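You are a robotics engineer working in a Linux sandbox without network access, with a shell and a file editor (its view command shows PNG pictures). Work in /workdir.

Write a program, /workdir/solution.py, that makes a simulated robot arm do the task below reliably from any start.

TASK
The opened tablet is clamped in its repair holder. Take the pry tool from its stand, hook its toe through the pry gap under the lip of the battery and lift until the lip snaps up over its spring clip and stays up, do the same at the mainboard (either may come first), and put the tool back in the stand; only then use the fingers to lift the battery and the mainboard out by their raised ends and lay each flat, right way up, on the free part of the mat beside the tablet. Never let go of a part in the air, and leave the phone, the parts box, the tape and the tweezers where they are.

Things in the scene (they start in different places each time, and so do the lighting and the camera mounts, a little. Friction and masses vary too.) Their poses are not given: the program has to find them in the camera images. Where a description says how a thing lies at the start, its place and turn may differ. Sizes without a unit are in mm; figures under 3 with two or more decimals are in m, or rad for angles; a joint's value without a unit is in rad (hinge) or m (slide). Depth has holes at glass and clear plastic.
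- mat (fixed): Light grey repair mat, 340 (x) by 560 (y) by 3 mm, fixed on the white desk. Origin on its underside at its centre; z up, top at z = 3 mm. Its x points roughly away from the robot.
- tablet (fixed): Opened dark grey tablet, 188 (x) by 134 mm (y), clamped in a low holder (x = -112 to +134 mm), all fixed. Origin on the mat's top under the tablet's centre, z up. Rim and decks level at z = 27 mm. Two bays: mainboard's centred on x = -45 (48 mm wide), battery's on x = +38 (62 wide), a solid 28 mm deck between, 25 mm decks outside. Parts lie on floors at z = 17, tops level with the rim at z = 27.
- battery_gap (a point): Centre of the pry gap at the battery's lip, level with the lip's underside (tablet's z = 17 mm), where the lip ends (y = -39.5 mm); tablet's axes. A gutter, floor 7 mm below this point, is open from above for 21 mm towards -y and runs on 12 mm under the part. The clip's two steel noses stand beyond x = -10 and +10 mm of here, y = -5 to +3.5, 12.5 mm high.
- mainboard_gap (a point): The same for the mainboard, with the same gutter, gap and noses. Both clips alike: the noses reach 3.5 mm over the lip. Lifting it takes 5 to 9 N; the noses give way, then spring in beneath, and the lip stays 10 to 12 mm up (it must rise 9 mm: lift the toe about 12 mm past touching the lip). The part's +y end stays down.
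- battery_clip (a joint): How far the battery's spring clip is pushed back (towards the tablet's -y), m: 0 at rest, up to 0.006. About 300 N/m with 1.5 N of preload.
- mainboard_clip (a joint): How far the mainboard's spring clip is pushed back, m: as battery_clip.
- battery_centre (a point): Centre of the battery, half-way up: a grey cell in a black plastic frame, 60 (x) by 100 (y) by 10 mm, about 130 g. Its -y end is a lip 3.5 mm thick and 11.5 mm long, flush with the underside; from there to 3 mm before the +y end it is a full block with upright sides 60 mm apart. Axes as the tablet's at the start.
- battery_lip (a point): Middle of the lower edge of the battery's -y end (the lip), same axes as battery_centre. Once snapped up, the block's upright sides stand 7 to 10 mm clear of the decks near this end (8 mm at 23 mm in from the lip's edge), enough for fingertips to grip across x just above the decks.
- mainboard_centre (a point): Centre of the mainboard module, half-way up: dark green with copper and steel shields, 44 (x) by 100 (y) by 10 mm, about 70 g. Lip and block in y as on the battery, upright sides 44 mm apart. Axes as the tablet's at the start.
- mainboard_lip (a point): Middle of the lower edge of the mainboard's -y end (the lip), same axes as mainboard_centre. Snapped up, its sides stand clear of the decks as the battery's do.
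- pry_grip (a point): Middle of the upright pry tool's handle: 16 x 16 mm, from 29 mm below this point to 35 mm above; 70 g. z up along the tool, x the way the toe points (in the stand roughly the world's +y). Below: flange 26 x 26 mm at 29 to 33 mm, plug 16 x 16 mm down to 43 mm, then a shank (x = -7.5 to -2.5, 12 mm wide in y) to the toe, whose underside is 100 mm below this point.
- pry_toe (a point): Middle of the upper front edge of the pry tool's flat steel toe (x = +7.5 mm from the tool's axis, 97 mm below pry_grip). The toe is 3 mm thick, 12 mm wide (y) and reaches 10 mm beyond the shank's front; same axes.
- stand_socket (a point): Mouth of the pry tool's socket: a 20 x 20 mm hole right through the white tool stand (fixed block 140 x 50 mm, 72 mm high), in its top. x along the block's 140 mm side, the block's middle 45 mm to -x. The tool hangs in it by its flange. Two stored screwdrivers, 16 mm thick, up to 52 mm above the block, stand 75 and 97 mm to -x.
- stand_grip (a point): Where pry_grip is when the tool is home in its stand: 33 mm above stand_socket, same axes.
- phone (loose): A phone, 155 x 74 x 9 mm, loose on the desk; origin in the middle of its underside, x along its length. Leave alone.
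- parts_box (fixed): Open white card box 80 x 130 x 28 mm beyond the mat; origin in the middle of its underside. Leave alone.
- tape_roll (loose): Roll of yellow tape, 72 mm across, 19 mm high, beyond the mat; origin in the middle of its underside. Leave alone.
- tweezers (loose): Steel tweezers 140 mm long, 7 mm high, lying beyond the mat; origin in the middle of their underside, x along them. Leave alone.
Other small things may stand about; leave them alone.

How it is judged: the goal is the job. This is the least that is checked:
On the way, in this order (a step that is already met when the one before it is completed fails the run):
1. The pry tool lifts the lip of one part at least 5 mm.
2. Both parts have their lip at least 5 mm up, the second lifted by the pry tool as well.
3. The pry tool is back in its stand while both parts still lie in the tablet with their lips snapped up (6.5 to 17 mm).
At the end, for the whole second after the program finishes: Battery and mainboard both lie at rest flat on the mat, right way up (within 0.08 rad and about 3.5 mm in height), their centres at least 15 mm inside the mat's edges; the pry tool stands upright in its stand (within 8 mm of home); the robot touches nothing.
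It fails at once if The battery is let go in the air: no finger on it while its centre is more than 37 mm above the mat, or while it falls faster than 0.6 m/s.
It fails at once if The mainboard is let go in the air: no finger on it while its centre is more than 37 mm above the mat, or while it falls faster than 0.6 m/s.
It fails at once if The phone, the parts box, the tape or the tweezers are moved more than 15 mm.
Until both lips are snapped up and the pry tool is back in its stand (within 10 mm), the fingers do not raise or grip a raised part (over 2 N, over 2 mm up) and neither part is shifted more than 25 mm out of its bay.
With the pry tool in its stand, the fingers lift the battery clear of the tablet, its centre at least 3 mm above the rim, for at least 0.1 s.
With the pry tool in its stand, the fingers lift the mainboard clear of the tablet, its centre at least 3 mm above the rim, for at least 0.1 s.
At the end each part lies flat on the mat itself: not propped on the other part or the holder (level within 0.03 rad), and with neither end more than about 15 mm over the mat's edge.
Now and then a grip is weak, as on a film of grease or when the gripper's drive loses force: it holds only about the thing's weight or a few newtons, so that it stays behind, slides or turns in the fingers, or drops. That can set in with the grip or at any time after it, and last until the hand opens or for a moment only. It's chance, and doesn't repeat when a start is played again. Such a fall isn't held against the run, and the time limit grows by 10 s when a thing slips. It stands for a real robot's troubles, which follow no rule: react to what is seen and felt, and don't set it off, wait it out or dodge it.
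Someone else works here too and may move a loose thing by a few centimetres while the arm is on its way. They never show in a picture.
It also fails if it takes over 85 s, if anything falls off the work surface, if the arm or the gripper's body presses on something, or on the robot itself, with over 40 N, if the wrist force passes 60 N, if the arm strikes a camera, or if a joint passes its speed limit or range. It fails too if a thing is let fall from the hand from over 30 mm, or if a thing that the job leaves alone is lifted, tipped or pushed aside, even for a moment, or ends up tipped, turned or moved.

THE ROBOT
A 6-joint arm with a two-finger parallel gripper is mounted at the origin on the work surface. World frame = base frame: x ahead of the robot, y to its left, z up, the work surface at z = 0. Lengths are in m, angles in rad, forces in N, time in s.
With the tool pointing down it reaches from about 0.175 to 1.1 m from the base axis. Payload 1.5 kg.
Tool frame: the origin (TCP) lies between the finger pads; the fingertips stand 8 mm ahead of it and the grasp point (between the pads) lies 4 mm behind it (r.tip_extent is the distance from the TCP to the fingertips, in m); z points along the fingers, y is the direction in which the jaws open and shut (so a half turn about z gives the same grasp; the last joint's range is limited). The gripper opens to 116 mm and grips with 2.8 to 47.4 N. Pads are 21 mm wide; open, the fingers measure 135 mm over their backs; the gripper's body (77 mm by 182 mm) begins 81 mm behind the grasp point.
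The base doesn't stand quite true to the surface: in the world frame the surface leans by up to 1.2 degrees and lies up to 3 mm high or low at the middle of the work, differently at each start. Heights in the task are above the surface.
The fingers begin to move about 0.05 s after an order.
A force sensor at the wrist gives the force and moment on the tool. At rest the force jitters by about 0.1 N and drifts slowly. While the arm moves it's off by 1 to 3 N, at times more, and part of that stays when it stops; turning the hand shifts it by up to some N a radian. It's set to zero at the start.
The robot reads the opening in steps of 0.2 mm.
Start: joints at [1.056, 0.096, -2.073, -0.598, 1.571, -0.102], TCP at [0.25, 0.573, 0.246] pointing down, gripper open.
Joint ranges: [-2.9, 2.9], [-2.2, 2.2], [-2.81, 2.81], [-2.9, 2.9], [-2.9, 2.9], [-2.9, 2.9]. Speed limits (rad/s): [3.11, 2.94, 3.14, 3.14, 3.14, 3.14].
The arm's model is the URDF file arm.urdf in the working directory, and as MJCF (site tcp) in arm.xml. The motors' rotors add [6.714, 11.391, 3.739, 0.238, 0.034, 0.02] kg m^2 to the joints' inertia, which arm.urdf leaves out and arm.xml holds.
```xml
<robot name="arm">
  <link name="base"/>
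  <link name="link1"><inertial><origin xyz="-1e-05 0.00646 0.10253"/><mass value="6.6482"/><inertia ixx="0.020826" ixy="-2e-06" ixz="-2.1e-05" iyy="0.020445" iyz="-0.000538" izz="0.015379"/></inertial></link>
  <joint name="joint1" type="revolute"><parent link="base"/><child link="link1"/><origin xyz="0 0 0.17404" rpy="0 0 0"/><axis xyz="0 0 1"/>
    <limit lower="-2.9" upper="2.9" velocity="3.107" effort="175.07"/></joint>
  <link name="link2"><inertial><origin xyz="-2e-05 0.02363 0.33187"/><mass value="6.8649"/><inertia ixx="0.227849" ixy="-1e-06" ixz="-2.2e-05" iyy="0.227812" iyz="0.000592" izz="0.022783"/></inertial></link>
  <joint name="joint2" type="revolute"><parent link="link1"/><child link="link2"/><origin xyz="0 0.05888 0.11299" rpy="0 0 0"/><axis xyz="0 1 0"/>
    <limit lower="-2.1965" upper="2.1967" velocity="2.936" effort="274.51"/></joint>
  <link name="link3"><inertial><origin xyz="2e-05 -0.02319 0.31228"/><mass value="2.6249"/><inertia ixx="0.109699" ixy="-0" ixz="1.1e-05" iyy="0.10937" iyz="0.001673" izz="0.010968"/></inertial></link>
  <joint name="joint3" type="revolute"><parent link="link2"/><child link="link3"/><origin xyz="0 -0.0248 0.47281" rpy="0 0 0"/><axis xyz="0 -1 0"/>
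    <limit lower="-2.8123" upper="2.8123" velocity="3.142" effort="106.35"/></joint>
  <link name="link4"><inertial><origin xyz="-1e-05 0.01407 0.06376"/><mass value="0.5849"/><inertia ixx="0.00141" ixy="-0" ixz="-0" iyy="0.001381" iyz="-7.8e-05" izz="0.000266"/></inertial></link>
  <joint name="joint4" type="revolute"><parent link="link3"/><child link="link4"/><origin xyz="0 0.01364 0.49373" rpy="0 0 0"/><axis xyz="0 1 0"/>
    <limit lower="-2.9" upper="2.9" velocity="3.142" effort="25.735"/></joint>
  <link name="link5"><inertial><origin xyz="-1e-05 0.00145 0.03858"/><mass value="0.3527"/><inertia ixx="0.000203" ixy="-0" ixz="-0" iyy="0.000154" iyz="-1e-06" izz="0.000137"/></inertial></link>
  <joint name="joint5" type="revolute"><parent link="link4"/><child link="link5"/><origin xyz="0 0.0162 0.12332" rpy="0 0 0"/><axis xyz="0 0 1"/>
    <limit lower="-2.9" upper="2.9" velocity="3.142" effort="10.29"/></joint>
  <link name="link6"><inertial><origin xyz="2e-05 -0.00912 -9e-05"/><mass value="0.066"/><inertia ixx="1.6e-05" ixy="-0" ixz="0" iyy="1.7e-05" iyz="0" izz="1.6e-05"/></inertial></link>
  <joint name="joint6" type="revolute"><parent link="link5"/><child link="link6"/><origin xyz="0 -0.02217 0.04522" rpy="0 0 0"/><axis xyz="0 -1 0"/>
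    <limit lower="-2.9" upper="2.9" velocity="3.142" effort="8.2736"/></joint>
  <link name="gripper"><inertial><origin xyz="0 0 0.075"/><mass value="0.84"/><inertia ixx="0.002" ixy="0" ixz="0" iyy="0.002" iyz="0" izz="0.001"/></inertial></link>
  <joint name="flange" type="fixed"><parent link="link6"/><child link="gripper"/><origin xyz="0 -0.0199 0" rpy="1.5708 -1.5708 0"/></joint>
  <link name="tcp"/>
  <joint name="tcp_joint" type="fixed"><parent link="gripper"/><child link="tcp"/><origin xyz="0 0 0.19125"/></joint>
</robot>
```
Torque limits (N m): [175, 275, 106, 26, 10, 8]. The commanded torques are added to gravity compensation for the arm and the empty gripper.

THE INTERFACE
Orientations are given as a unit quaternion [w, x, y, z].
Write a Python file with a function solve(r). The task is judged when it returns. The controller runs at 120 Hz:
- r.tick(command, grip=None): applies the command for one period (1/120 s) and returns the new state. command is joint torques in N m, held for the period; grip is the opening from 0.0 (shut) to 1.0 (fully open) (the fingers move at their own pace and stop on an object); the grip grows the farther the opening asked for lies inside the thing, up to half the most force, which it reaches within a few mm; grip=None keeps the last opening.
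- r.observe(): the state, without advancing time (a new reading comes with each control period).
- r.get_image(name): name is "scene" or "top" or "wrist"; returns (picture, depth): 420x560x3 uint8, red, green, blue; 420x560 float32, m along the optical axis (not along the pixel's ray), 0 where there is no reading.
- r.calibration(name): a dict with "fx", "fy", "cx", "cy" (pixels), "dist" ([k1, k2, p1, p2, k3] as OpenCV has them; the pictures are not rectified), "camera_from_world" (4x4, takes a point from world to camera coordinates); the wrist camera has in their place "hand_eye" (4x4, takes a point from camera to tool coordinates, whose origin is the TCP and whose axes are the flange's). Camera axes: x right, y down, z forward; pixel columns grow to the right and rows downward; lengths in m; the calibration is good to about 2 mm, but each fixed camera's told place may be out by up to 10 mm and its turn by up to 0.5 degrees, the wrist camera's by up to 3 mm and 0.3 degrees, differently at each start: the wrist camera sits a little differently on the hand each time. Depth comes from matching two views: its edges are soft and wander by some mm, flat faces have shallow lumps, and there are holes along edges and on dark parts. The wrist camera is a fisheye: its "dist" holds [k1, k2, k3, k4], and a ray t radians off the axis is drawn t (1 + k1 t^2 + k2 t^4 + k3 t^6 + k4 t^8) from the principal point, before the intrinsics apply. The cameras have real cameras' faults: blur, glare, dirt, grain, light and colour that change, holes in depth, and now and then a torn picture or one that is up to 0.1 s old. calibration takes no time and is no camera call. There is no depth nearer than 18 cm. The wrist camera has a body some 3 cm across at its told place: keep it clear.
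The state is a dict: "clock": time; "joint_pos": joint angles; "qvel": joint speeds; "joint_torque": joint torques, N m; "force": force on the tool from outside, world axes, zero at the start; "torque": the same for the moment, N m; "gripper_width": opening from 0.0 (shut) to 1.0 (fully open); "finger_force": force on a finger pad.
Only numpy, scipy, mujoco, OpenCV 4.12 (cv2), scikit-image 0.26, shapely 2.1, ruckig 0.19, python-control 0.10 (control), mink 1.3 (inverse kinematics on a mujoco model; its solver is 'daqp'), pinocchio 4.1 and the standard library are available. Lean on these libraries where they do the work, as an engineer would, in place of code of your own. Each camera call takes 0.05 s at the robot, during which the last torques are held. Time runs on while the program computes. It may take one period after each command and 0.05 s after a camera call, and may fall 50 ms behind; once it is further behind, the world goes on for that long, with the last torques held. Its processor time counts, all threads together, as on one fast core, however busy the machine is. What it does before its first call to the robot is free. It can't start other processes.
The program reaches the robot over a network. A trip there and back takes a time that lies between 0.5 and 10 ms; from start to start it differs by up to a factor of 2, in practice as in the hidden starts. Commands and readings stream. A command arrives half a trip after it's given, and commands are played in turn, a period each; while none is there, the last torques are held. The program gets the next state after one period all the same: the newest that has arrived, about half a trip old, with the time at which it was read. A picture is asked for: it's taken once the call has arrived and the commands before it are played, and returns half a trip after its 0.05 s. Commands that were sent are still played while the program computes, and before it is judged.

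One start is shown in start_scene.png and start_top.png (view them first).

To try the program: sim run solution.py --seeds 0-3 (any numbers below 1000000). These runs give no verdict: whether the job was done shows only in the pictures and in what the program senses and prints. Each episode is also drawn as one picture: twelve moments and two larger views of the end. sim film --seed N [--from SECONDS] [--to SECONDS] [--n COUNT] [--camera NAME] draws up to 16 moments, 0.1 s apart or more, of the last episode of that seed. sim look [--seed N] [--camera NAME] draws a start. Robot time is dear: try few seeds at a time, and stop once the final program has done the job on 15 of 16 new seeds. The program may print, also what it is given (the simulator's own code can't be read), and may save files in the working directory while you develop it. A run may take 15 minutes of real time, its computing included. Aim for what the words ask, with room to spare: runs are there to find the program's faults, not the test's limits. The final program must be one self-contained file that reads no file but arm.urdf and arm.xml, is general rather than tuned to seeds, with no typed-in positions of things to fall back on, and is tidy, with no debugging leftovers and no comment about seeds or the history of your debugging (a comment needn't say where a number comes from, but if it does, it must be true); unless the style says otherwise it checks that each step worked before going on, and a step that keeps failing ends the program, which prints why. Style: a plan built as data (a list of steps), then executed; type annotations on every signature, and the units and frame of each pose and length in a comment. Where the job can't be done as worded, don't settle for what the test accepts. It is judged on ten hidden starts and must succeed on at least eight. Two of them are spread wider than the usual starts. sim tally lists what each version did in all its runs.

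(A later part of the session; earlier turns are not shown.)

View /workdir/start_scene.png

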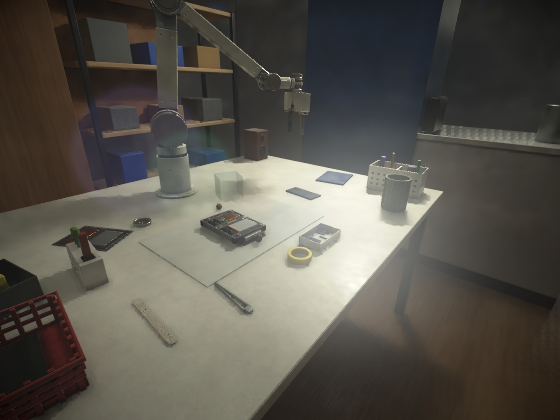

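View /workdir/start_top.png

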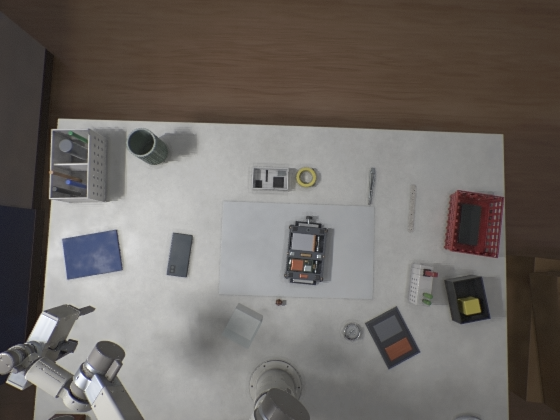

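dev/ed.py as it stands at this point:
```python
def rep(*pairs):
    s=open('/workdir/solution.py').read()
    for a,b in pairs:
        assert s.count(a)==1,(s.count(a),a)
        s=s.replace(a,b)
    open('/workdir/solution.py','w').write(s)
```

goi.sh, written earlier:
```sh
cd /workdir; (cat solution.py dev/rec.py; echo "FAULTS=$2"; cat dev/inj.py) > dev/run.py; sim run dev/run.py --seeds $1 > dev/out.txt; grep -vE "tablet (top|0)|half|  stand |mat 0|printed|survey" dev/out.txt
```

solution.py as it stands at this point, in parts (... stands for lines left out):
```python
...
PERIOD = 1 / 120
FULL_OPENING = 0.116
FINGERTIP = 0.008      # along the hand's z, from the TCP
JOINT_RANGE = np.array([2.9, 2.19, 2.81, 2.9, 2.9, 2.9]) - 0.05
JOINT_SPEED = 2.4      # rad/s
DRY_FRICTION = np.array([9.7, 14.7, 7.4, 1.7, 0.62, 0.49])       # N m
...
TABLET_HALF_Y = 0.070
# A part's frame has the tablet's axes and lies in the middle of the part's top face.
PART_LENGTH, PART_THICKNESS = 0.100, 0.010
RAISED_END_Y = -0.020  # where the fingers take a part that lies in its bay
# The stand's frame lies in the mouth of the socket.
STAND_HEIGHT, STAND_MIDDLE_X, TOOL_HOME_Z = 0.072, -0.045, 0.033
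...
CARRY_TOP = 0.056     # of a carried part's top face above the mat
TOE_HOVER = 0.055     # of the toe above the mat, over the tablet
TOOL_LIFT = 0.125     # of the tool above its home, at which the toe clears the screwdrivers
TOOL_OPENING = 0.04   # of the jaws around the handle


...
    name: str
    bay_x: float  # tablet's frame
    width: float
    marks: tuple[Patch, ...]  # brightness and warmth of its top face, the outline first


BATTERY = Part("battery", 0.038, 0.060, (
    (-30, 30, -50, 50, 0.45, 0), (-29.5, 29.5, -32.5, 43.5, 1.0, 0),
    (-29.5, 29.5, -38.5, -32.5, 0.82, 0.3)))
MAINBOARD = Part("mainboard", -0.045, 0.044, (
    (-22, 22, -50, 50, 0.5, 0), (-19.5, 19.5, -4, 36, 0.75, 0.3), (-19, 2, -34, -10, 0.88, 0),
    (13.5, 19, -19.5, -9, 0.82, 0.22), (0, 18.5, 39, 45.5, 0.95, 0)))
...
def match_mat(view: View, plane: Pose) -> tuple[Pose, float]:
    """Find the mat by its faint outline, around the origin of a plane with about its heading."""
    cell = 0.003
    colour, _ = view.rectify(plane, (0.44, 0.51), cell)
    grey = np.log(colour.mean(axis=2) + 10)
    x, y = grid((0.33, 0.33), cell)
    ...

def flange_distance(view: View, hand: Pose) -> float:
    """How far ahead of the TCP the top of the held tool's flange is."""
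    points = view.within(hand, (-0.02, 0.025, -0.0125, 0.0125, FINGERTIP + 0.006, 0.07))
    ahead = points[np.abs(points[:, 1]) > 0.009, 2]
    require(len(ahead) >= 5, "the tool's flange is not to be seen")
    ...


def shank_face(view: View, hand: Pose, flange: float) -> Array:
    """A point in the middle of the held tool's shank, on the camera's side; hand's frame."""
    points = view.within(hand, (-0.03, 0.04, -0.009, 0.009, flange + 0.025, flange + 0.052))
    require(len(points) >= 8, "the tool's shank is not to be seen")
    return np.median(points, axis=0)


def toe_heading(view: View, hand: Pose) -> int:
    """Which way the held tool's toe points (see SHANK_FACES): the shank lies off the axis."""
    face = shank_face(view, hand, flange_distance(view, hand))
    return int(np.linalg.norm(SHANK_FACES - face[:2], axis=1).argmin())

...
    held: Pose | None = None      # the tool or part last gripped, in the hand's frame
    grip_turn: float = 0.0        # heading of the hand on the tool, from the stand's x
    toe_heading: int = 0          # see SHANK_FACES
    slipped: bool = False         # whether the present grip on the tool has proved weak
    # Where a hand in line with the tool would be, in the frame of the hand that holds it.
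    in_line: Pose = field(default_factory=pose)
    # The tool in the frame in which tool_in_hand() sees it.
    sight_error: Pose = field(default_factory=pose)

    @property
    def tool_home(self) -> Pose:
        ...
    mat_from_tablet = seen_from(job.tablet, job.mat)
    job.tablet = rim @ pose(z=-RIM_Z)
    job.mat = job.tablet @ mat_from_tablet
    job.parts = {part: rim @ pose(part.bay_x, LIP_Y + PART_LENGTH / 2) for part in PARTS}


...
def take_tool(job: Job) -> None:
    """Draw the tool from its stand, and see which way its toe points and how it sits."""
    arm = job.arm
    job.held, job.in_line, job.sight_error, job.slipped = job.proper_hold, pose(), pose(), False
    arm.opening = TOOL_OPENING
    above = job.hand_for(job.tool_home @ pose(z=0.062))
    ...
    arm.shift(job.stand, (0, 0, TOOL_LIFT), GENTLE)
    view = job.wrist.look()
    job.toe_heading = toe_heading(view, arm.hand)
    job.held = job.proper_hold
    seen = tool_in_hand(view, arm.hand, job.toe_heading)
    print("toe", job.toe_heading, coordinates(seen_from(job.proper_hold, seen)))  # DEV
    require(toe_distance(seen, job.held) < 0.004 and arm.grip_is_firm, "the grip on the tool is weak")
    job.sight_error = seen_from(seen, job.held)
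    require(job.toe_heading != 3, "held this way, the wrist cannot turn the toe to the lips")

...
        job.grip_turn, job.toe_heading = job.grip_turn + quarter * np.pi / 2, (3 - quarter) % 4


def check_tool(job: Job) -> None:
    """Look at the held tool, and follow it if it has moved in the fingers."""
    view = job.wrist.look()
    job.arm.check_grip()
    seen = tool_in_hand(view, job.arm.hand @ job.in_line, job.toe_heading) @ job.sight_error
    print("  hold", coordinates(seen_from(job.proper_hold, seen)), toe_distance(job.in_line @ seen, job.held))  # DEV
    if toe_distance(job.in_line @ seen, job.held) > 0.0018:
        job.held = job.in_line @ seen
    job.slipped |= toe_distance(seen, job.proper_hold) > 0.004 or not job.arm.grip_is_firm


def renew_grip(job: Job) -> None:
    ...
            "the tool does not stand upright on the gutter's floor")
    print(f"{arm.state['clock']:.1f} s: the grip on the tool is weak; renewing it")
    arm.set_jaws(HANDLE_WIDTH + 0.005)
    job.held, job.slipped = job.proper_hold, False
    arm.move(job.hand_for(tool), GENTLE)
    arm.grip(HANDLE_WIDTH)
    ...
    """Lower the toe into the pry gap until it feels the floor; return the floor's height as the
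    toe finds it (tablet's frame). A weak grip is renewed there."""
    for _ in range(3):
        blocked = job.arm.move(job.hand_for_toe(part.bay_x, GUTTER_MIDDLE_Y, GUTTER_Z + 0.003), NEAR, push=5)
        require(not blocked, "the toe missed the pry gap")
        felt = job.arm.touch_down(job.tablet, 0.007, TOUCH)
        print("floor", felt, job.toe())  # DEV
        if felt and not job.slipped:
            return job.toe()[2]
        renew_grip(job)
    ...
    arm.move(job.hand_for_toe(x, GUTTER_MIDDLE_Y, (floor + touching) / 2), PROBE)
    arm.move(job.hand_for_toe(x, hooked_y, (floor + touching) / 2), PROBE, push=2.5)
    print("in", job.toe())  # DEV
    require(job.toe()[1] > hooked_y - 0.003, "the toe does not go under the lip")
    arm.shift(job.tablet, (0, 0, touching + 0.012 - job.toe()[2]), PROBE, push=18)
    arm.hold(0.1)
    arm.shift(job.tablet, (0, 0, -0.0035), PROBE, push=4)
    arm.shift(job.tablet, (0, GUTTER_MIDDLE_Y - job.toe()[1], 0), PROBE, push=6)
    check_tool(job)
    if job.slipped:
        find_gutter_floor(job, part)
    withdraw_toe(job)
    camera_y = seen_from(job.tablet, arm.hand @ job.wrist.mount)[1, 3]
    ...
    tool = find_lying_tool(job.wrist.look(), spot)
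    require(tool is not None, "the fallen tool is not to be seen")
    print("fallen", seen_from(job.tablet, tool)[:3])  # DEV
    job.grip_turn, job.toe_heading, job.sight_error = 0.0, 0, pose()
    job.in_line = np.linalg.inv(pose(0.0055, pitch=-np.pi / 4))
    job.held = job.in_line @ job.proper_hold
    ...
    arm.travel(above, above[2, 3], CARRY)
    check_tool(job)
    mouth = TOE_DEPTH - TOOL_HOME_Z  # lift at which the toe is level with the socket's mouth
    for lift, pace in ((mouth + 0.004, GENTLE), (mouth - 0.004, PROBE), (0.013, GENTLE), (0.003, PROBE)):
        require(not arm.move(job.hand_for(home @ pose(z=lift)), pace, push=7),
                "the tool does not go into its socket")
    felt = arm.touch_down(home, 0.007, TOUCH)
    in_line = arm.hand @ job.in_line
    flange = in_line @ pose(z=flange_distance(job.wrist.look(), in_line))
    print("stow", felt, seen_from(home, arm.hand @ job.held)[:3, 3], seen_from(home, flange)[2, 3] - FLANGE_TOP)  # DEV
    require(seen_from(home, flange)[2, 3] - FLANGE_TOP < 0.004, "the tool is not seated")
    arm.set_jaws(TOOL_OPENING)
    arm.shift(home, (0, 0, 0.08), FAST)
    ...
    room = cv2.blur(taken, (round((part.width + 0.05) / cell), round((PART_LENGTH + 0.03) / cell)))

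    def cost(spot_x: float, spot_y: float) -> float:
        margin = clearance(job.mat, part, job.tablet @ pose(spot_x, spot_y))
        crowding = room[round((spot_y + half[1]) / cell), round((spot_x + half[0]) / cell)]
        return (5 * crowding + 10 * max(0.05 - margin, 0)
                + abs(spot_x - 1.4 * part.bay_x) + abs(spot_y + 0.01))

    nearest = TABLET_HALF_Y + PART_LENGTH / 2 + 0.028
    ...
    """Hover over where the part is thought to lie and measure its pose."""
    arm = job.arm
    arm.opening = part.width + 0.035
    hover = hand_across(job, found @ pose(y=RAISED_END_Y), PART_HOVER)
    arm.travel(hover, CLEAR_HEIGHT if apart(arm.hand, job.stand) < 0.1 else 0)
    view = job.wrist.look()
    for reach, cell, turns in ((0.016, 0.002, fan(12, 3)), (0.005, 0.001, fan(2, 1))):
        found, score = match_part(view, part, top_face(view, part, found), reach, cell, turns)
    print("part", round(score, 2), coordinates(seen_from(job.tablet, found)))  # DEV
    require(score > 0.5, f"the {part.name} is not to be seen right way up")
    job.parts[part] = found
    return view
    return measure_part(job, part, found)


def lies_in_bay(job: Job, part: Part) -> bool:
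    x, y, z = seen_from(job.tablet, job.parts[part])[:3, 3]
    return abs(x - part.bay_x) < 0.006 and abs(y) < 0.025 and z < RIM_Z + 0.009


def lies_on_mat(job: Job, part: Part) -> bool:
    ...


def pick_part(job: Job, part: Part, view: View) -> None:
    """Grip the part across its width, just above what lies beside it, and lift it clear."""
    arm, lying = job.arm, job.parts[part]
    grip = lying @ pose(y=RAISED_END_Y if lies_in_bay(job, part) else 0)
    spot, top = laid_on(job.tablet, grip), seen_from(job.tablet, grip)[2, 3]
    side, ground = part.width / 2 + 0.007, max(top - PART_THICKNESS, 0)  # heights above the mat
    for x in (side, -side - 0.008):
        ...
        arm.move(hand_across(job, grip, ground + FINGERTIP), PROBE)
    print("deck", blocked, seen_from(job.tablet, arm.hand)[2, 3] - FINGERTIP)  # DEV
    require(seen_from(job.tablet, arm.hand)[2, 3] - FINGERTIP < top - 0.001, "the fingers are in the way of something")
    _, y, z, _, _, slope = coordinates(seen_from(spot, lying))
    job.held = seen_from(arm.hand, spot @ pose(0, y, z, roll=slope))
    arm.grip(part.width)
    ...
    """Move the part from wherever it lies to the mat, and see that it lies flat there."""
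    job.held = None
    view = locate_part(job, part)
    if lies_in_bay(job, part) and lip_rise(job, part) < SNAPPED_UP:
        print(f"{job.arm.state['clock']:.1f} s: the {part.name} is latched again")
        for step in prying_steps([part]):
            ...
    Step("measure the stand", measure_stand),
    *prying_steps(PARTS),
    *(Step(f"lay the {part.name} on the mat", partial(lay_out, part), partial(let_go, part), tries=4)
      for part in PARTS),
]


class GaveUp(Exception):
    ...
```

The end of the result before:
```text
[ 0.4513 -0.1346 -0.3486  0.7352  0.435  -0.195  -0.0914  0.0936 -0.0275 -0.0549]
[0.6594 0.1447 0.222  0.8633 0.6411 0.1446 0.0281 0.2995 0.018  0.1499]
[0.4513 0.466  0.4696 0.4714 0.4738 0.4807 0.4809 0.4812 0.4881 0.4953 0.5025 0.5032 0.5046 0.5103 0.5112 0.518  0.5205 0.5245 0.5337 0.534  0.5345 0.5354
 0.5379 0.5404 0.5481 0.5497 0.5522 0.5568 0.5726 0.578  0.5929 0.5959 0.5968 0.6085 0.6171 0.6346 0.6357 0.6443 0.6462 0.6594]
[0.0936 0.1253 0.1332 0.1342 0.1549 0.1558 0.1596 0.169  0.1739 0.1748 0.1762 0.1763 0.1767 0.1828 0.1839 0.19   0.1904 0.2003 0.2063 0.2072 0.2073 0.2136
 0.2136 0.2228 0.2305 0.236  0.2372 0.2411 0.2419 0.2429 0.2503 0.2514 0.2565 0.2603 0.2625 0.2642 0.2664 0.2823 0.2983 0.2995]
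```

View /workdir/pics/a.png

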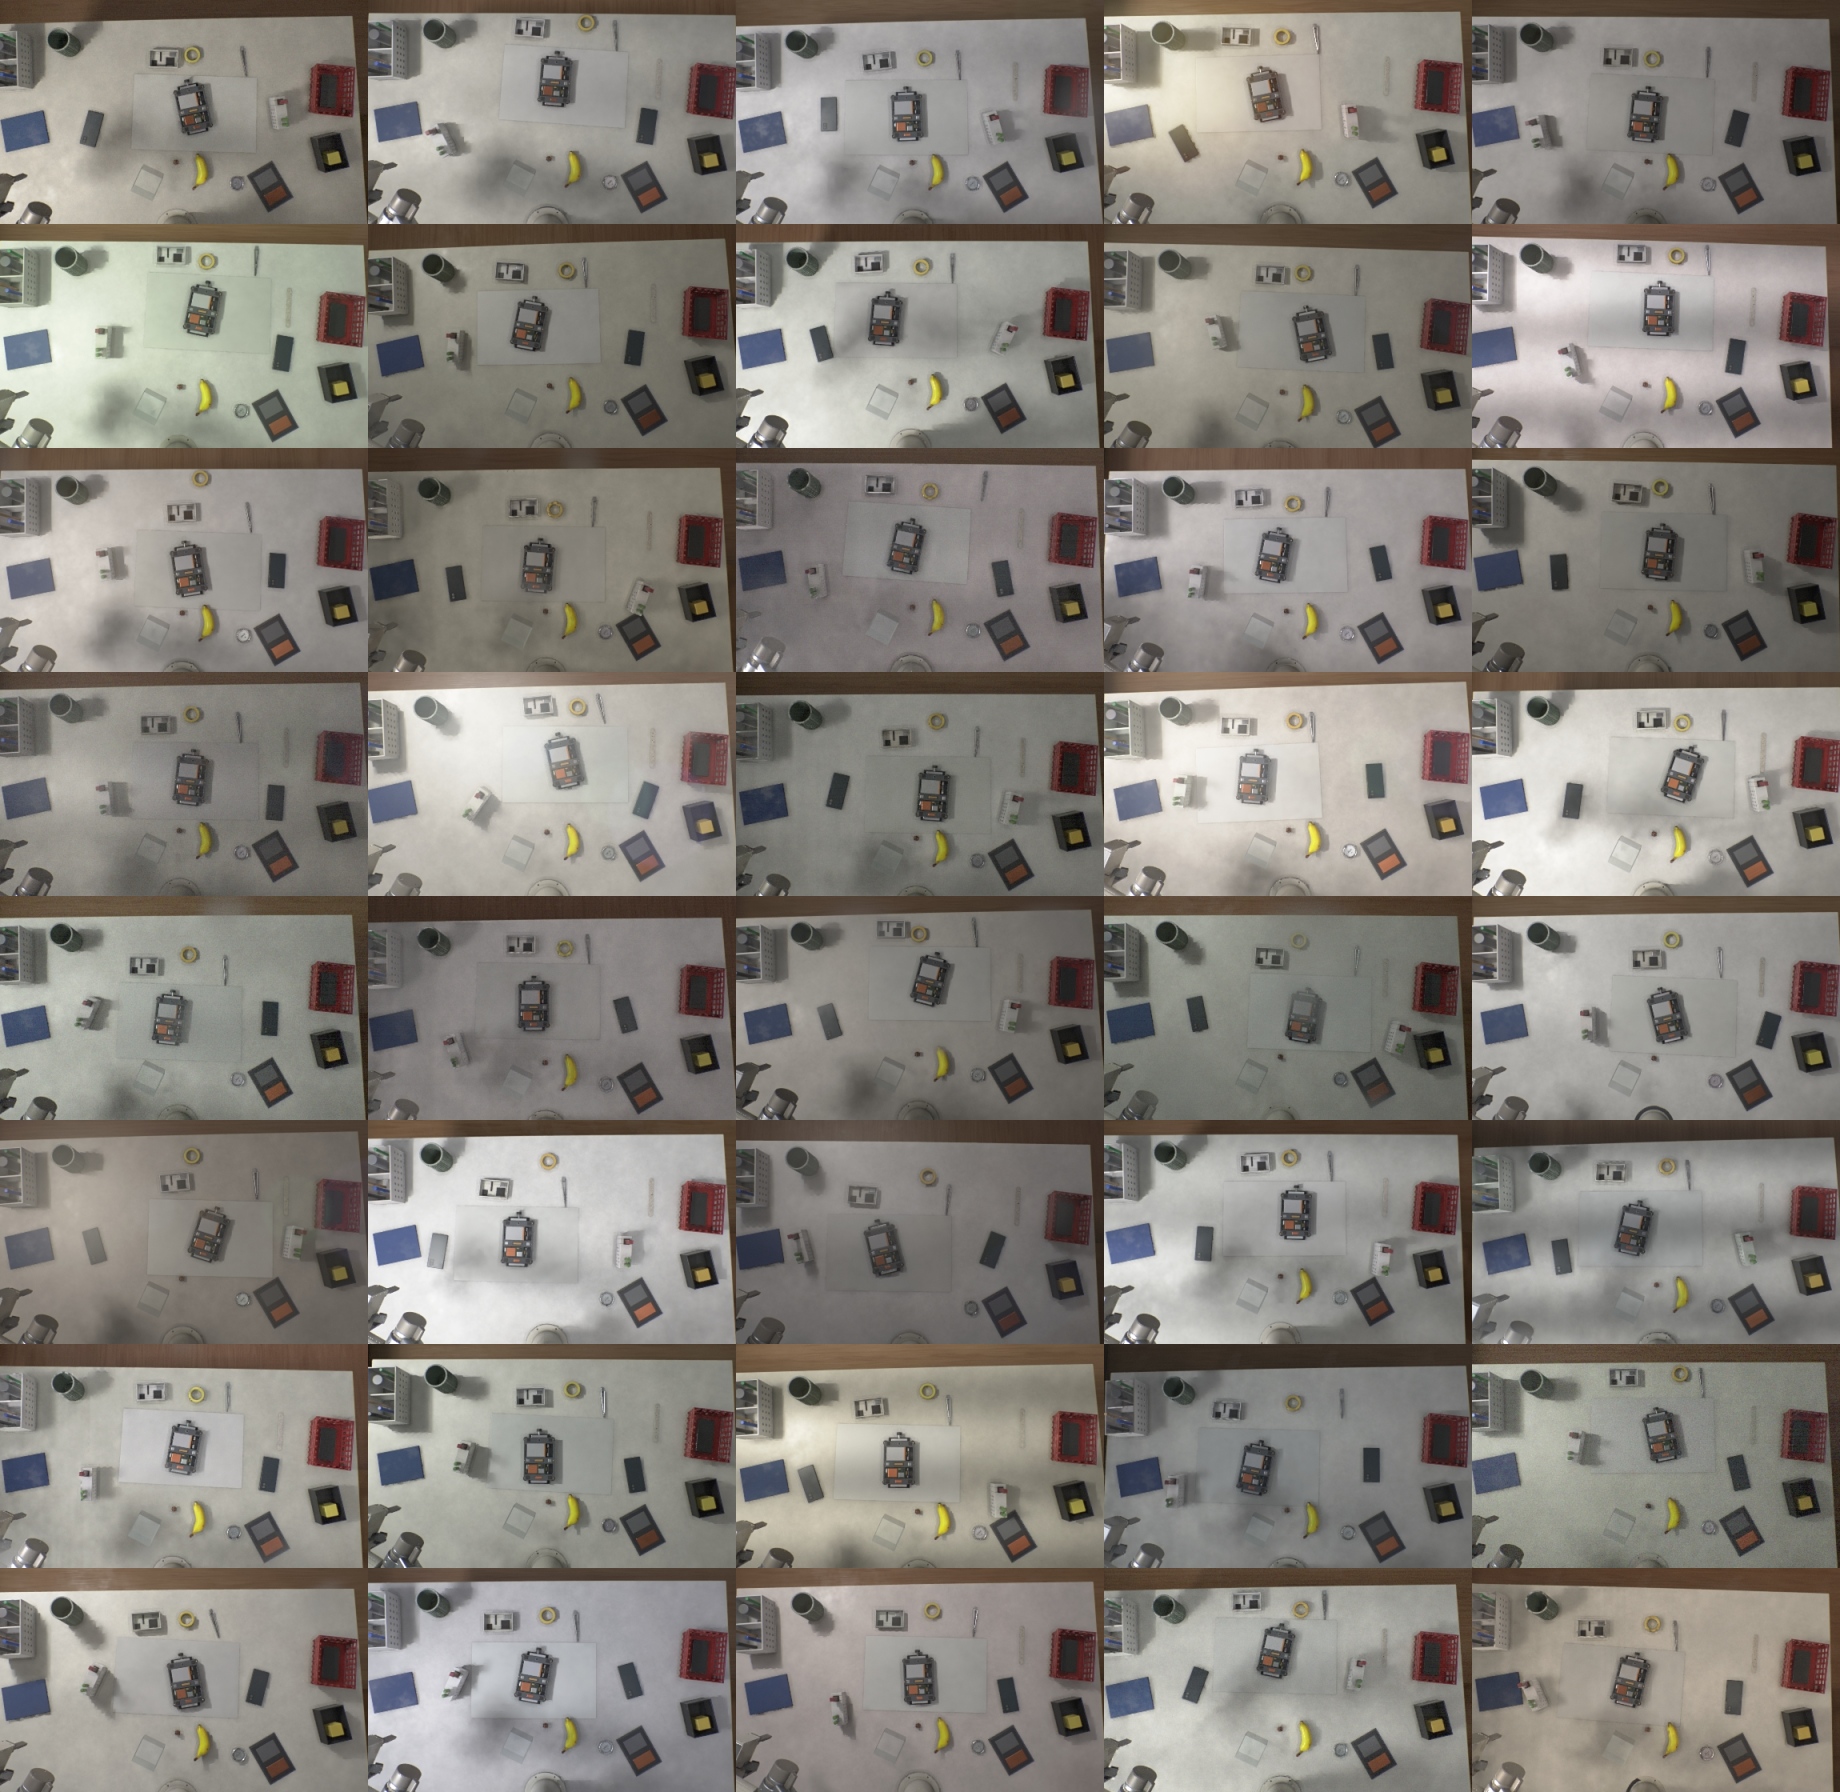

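```bash
cd /workdir/dev; python - <<'E'
from ed import rep
rep(("2.9, 2.9, 2.9]) - 0.05","2.9, 2.9, 2.9]) - 0.015"),
("(0.44, 0.51), cell)","(0.41, 0.45), cell)"),
("(-0.02, 0.025, -0.0125","(-0.005, 0.016, -0.0125"),
('''    """A point in the middle of the held tool's shank, on the camera's side; hand's frame."""
    points = view.within(hand, (-0.03, 0.04, -0.009, 0.009, flange + 0.025, flange + 0.052))
''','''    """A point in the middle of the held tool's shank, on the camera's side; hand's frame.
    A shank on the far side hides behind the flange: then the toe in front of it is measured."""
    points = view.within(hand, (-0.03, 0.04, -0.009, 0.009, flange + 0.025, flange + 0.052))
    print("   shank points", len(points)) if len(points) < 25 else None  # DEV
    if len(points) < 8:
        toe = view.within(hand, (-0.012, 0.01, -0.006, 0.006, flange + 0.056, flange + 0.072))
        points = toe - (0.004, 0, 0)
        print("   toe points", len(points), np.median(toe, axis=0))  # DEV
'''),
('''    slipped: bool = False         # whether the present grip on the tool has proved weak
''','''    grip_in_doubt: bool = False   # whether the present grip on the tool seems to have slipped
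'''),
('''    # The tool in the frame in which tool_in_hand() sees it.
    sight_error: Pose = field(default_factory=pose)
''',''),
("job.held, job.in_line, job.sight_error, job.slipped = job.proper_hold, pose(), pose(), False","job.held, job.in_line, job.grip_in_doubt = job.proper_hold, pose(), False"),
('''    job.held = job.proper_hold
    seen = tool_in_hand(view, arm.hand, job.toe_heading)
    print("toe", job.toe_heading, coordinates(seen_from(job.proper_hold, seen)))  # DEV
    require(toe_distance(seen, job.held) < 0.004 and arm.grip_is_firm, "the grip on the tool is weak")
    job.sight_error = seen_from(seen, job.held)
''','''    job.held = job.proper_hold
    print("toe", job.toe_heading)  # DEV
    follow_tool(job, view)
    require(not job.grip_in_doubt, "the grip on the tool is weak")
'''),
('''def check_tool(job: Job) -> None:
    """Look at the held tool, and follow it if it has moved in the fingers."""
    view = job.wrist.look()
    job.arm.check_grip()
    seen = tool_in_hand(view, job.arm.hand @ job.in_line, job.toe_heading) @ job.sight_error
''','''def follow_tool(job: Job, view: View) -> None:
    """Take over the tool's pose in the hand as seen, if it has moved by more than the noise."""
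    job.arm.check_grip()
    seen = tool_in_hand(view, job.arm.hand @ job.in_line, job.toe_heading)
'''),
('''    if toe_distance(job.in_line @ seen, job.held) > 0.0018:
        job.held = job.in_line @ seen
    job.slipped |= toe_distance(seen, job.proper_hold) > 0.004 or not job.arm.grip_is_firm
''','''    job.grip_in_doubt |= toe_distance(seen, job.proper_hold) > 0.0045 or not job.arm.grip_is_firm
    if job.grip_in_doubt or toe_distance(job.in_line @ seen, job.held) > 0.0025:
        job.held = job.in_line @ seen


def check_tool(job: Job) -> None:
    follow_tool(job, job.wrist.look())
'''),
("job.held, job.slipped = job.proper_hold, False","job.held, job.grip_in_doubt = job.proper_hold, False"),
('''GUTTER_Z + 0.003), NEAR, push=5)
        require(not blocked, "the toe missed the pry gap")
        felt = job.arm.touch_down(job.tablet, 0.007, TOUCH)
''','''GUTTER_Z + 0.004), NEAR, push=5)
        job.grip_in_doubt |= blocked
        require(not blocked, "the toe missed the pry gap")
        felt = job.arm.touch_down(job.tablet, 0.008, TOUCH)
'''),
("if felt and not job.slipped:","if felt and not job.grip_in_doubt:"),
("    if job.slipped:\n","    if job.grip_in_doubt:\n"),
('''    require(job.toe()[1] > hooked_y - 0.003, "the toe does not go under the lip")
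''','''    job.grip_in_doubt = job.toe()[1] < hooked_y - 0.004
    require(not job.grip_in_doubt, "the toe does not go under the lip")
'''),
("job.grip_turn, job.toe_heading, job.sight_error = 0.0, 0, pose()","job.grip_turn, job.toe_heading, job.grip_in_doubt = 0.0, 0, True"),
('''(0.013, GENTLE), (0.003, PROBE)):
        require(not arm.move(job.hand_for(home @ pose(z=lift)), pace, push=7),
                "the tool does not go into its socket")
    felt = arm.touch_down(home, 0.007, TOUCH)
''','''(0.014, GENTLE), (0.004, PROBE)):
        blocked = arm.move(job.hand_for(home @ pose(z=lift)), pace, push=7)
        job.grip_in_doubt |= blocked
        require(not blocked, "the tool does not go into its socket")
    felt = arm.touch_down(home, 0.008, TOUCH)
'''),
("FLANGE_TOP < 0.004,","FLANGE_TOP < 0.005,"),
('require(score > 0.5, f"the {part.name} is not','require(score > 0.45, f"the {part.name} is not'),
('''def lies_in_bay(job: Job, part: Part) -> bool:
    x, y, z = seen_from(job.tablet, job.parts[part])[:3, 3]
    return abs(x - part.bay_x) < 0.006 and abs(y) < 0.025 and z < RIM_Z + 0.009
''','''def is_latched(job: Job, part: Part) -> bool:
    offset = seen_from(job.tablet @ part.home, job.parts[part])
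    return np.linalg.norm(offset[:3, 3]) < 0.005 and tilt(offset) < 0.05
'''),
("    if lies_in_bay(job, part) and lip_rise(job, part) < SNAPPED_UP:","    if is_latched(job, part):"),
('''    grip = lying @ pose(y=RAISED_END_Y if lies_in_bay(job, part) else 0)
''','''    slope = coordinates(seen_from(job.tablet, lying))[5]
    grip = lying @ pose(y=RAISED_END * np.sign(slope) if abs(slope) > 0.05 else 0)
'''),
("_, y, z, _, _, slope = coordinates(seen_from(spot, lying))","_, y, z = seen_from(spot, lying)[:3, 3]"),
('"""Grip the part across its width, just above what lies beside it, and lift it clear."""','"""Grip the part by its higher end, just above what lies beside it, and lift it clear."""'),
("found @ pose(y=RAISED_END_Y)","found @ pose(y=-RAISED_END)"),
("RAISED_END_Y = -0.020  # where the fingers take a part that lies in its bay","RAISED_END = 0.020  # from a sloping part's middle to where the fingers take it"),
('''the outline first
''','''the outline first

    @property
    def home(self) -> Pose:
        """The part latched in its bay, in the tablet's frame."""
        return pose(self.bay_x, LIP_Y + PART_LENGTH / 2, RIM_Z)
'''),
("{part: rim @ pose(part.bay_x, LIP_Y + PART_LENGTH / 2) for part in PARTS}","{part: job.tablet @ part.home for part in PARTS}"),
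('''        margin = clearance(job.mat, part, job.tablet @ pose(spot_x, spot_y))
''','''        spot = job.tablet @ pose(spot_x, spot_y)
        margin, radius = clearance(job.mat, part, spot), np.linalg.norm(spot[:2, 3])
'''),
("10 * max(0.05 - margin, 0)\n","10 * max(0.05 - margin, 0) + 20 * max(LEAST_RADIUS - radius, 0)\n"),
("TOOL_OPENING = 0.04 ","LEAST_RADIUS = 0.37   # from the base's axis, at which a part is still handled with ease\nTOOL_OPENING = 0.04 "),
('''      for part in PARTS),
]''','''      for part in PARTS),
    Step("confirm that the battery still lies on the mat", partial(lay_out, BATTERY), partial(let_go, BATTERY)),
]'''),
)
E
cat >> inj.py <<'E'
_take=take_tool
def _turned(job):
    key='%05d'%(abs(job.arm.robot.calibration('top')['camera_from_world'][0,3])*1e7%1e5)
    if key in FAULTS.get('turn',[]):
        _take(job); job.grip_turn=-np.pi/2 if job.stand[1,3]<0 else np.pi/2
        a=job.arm; a.move(job.hand_for(job.tool_home@pose(z=TOOL_LIFT)),CARRY); stow_tool(job); job.grip_turn=-job.grip_turn; job.toe_heading=2
PLAN.insert(3,Step('turn',_turned))
E
bash goi.sh 0,1,3,4 "{'turn':['20007'],'35582':[(16,.2,.2,99),(60,1.35,0,.12),(44,1.45,0,.12)],'90429':[(60,1.5,0,.12),(44,1.4,0,.12)],'21550':[(16,.7,0,.045),(60,.5,2.0,99),(44,.3,1.2,99)]}" | grep -vE "floor|^    in|spot|ground|deck"
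```

```text
seed 0: ran (70.72 s, 1.38 s of it while the program computed)
  peaks (forces smoothed over 0.04 s; joint_speed as a share of its limit): {'wrist_N': 7.1, 'joint_speed': 0.76}
    0.3917 measure the tablet
    5.525 measure the stand
    8.7167 turn
    toe 2
      hold [ 0.0004 -0.      0.0002 -0.      0.0019 -0.    ] 0.00028020712181162186
      hold [ 0.0002 -0.      0.0004  0.     -0.0105  0.    ] 0.0012895521328201037
    stow True [0.0001 0.0002 0.0001] -3.9868229256539295e-05
    18.9 take the pry tool
       shank points 3
       toe points 42 [ 0.0011 -0.0008  0.0909]
    toe 0
       shank points 3
       toe points 42 [ 0.0011 -0.0008  0.0909]
      hold [-0.0005  0.      0.0002 -0.     -0.0015  0.    ] 0.0004396582177407463
    23.475 pry the battery up
       shank points 4
       toe points 41 [-0.0004 -0.0012  0.091 ]
      hold [-0.0001  0.      0.0004  0.      0.018   0.    ] 0.0019632654020153646
       shank points 5
       toe points 49 [ 0.001  -0.0012  0.0913]
      hold [-0.0003  0.      0.0002  0.      0.0018  0.    ] 0.0005226275914684648
    lip 0.010931326906563586
    32.9417 pry the mainboard up
       shank points 0
       toe points 46 [ 0.0011 -0.0009  0.0907]
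      hold [-0.0004  0.      0.0001  0.      0.0006  0.    ] 0.0004269256748560461
       shank points 5
       toe points 51 [0.0014 0.0002 0.0911]
      hold [-0.0004  0.      0.0003 -0.     -0.0031  0.    ] 0.0002684243802359452
    lip 0.01111749458590168
    40.275 put the pry tool in its stand
       shank points 1
       toe points 41 [ 0.0008 -0.0011  0.0912]
      hold [-0.0005  0.      0.0003  0.      0.0023  0.    ] 0.0007604258493527182
    stow True [0.0001 0.0002 0.0001] -8.64984872674078e-05
    48.275 lay the battery on the mat
    part 0.81 [ 0.0379  0.0116  0.0328  0.001   0.0081 -0.1105]
    sag 0.0 0.0 0.059701706602309945
    down True [0.0001 0.0001 0.0007] 0.059701706602309945
    part 0.66 [ 0.0504 -0.1476  0.0103  0.0077  0.0027  0.0003]
    59.25 lay the mainboard on the mat
    part 0.71 [-0.0449  0.012   0.0329  0.0035  0.0104 -0.1072]
    sag 0.0 0.0 0.04357648681261852
    down True [0.0002 0.0001 0.0007] 0.04357648681261852
    part 0.76 [-0.0598 -0.1472  0.0105  0.0015  0.0113  0.0007]
    68.275 confirm that the battery still lies on the mat
    part 0.66 [ 0.0506 -0.1476  0.0103  0.0052  0.003   0.0005]
    Done after 69.2 s.
    LOG 20007 [ 9.276  12.2726  7.4579  1.6642  0.5878  0.4764]
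seed 1: ran (15.88 s, 0.82 s of it while the program computed)
  peaks (forces smoothed over 0.04 s; joint_speed as a share of its limit): {'wrist_N': 2.06, 'joint_speed': 0.76}
    0.3417 measure the tablet
    5.2417 measure the stand
    9.1 turn
    9.1 take the pry tool
    INJECT 11.3167 (16, 0.2, 0.2, 99)
    12.7 s: trying to take the pry tool: the tool's flange is not to be seen
    13.3 s: trying to put the pry tool in its stand: the tool's flange is not to be seen
    13.9 s: trying to put the pry tool in its stand: the tool's flange is not to be seen
    14.5 s: trying to put the pry tool in its stand: the tool's flange is not to be seen
    Stopped: could not put the pry tool in its stand: the tool's flange is not to be seen.
    LOG 35582 [10.4334 14.0589  7.8864  1.6973  0.5752  0.4724]
seed 3: ran (64.57 s, 1.29 s of it while the program computed)
  peaks (forces smoothed over 0.04 s; joint_speed as a share of its limit): {'wrist_N': 10.91, 'joint_speed': 0.76}
    0.3417 measure the tablet
    5.6 measure the stand
    8.975 turn
    8.975 take the pry tool
    toe 2
      hold [ 0.0005 -0.     -0.0001 -0.      0.0062 -0.    ] 0.0001836983670873695
    12.6 s: trying to take the pry tool: the grip on the tool is weak
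      hold [ 0.0003 -0.     -0.0002 -0.      0.0064 -0.    ] 0.00023914550034898925
       near guard shift 16.725 2.1 2.5
    stow False [ 0.     -0.0002 -0.0039] -0.00027159082055238856
    toe 2
      hold [ 0.0004 -0.      0.     -0.      0.0038 -0.    ] 6.090444603369738e-05
    21.4833 pry the battery up
      hold [ 0.0005 -0.      0.0001 -0.      0.0069 -0.    ] 0.00021167994208949698
      hold [ 0.0005 -0.     -0.0003 -0.      0.005  -0.    ] 0.0003317842727485307
    lip 0.011198568648860846
    30.6333 pry the mainboard up
      hold [ 0.0005 -0.     -0.0001 -0.      0.004  -0.    ] 0.00016067045586651225
      hold [ 0.0005 -0.     -0.0002 -0.      0.0083 -0.    ] 0.0004200926904687349
    lip 0.011328855320243844
    38.25 put the pry tool in its stand
      hold [ 0.0007 -0.     -0.0002 -0.      0.0134 -0.    ] 0.0006867957046421214
    stow True [ 0.0001 -0.0003  0.0001] -0.0005240318609966814
    45.4 lay the battery on the mat
    part 0.8 [ 0.0375  0.012   0.0325  0.001   0.0023 -0.1094]
    sag 0.0 0.8352 0.059509739700051724
    INJECT 52.575 (60, 1.5, 0, 0.12)
    INJECT end 52.6917 0.015848857001401484
    52.9 s: trying to lay the battery on the mat: it has slipped out of the fingers
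    part 0.66 [ 0.0506 -0.1263  0.0103  0.1165  0.0012 -0.0006]
    54.4083 lay the mainboard on the mat
    part 0.73 [-0.0452  0.0124  0.0327  0.001   0.0031 -0.1072]
    sag 0.0 0.0 0.04357648681261852
    INJECT 59.9833 (44, 1.4, 0, 0.12)
    INJECT end 60.1 5.3940480029268656e-05
    60.3 s: trying to lay the mainboard on the mat: it has slipped out of the fingers
    part 0.76 [-0.0554  0.1383  0.0106 -0.1035  0.0092  0.0012]
    61.8417 confirm that the battery still lies on the mat
    part 0.63 [ 0.0506 -0.1262  0.0103  0.1161  0.0018 -0.0009]
    Done after 63.1 s.
    LOG 90429 [ 9.2795 15.1929  7.0563  1.6861  0.5905  0.4813]
seed 4: ran (78.21 s, 1.54 s of it while the program computed)
  peaks (forces smoothed over 0.04 s; joint_speed as a share of its limit): {'wrist_N': 11.85, 'joint_speed': 0.77}
    0.3417 measure the tablet
    5.475 measure the stand
    9.2833 turn
    9.2833 take the pry tool
    INJECT 11.9417 (16, 0.7, 0, 0.045)
    INJECT end 11.9917 23.69983434677124
    toe 2
      hold [ 0.0001 -0.     -0.0149 -0.      0.0049 -0.    ] 0.01493902455386573
    12.8 s: trying to take the pry tool: the grip on the tool is weak
      hold [ 0.0002 -0.     -0.015   0.     -0.0012  0.    ] 0.0007113120817953841
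    stow True [-0.0001  0.     -0.0005] -0.0007201530339451777
    toe 2
      hold [-0.0002 -0.     -0.0007  0.     -0.0033  0.    ] 0.0007288217855989744
    21.825 pry the battery up
      hold [-0.0002 -0.     -0.0007  0.     -0.0069  0.    ] 0.0008599957510756656
      hold [-0.     -0.     -0.0006  0.     -0.0089  0.    ] 0.0010654752784058225
    lip 0.011393594470049482
    30.85 pry the mainboard up
      hold [ 0.     -0.     -0.0007  0.     -0.0099  0.    ] 0.001248991683505916
      hold [ 0.0003 -0.     -0.0007 -0.      0.0001 -0.    ] 0.0007378817770906372
    lip 0.011524530366037778
    38.4333 put the pry tool in its stand
      hold [-0.0001 -0.     -0.0004  0.     -0.0108  0.    ] 0.0010101327651735217
    stow True [-0.0002 -0.      0.0001] -0.0009241508479169123
    45.9333 lay the battery on the mat
    part 0.73 [ 0.038   0.0122  0.0325  0.0014 -0.0001 -0.1095]
    INJECT 51.1083 (60, 0.5, 2.0, 99)
    sag 1.0 1.0 0.059701706602309945
    INJECT end 51.9 0.0
    52.0 s: trying to lay the battery on the mat: it has slipped out of the fingers
    part 0.78 [ 0.0376  0.0102  0.0333 -0.0035 -0.0011 -0.1281]
    sag 0.0 0.088 0.059701706602309945
    down True [0.0002 0.0002 0.0004] 0.059701706602309945
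    part 0.65 [ 0.051  -0.1475  0.0104  0.0042 -0.     -0.0031]
    61.3333 lay the mainboard on the mat
    part 0.7 [-0.0449  0.0125  0.0327 -0.001   0.0002 -0.1095]
    INJECT 65.45 (44, 0.3, 1.2, 99)
    sag 1.0 1.0 0.04357648681261852
    INJECT end 66.4083 0.0
    66.5 s: trying to lay the mainboard on the mat: it has slipped out of the fingers
    part 0.73 [-0.0438  0.0126  0.0327  0.0008  0.0025 -0.1078]
    sag 0.0 0.0976 0.04357648681261852
    down True [0.0003 0.     0.0007] 0.04357648681261852
    part 0.72 [-0.0491 -0.1475  0.0106 -0.0003  0.0008 -0.0004]
    75.775 confirm that the battery still lies on the mat
    part 0.66 [ 0.0512 -0.1475  0.0104  0.0059 -0.0012 -0.0009]
    Done after 76.7 s.
    LOG 21550 [ 9.6072 12.0658  7.0818  1.6075  0.6052  0.4868]
seed 0 drawn, picture: /workdir/pics/film_26_0.png
seed 1 drawn, picture: /workdir/pics/film_26_1.png
seed 3 drawn, picture: /workdir/pics/film_26_3.png
seed 4 drawn, picture: /workdir/pics/film_26_4.png
4 run
```

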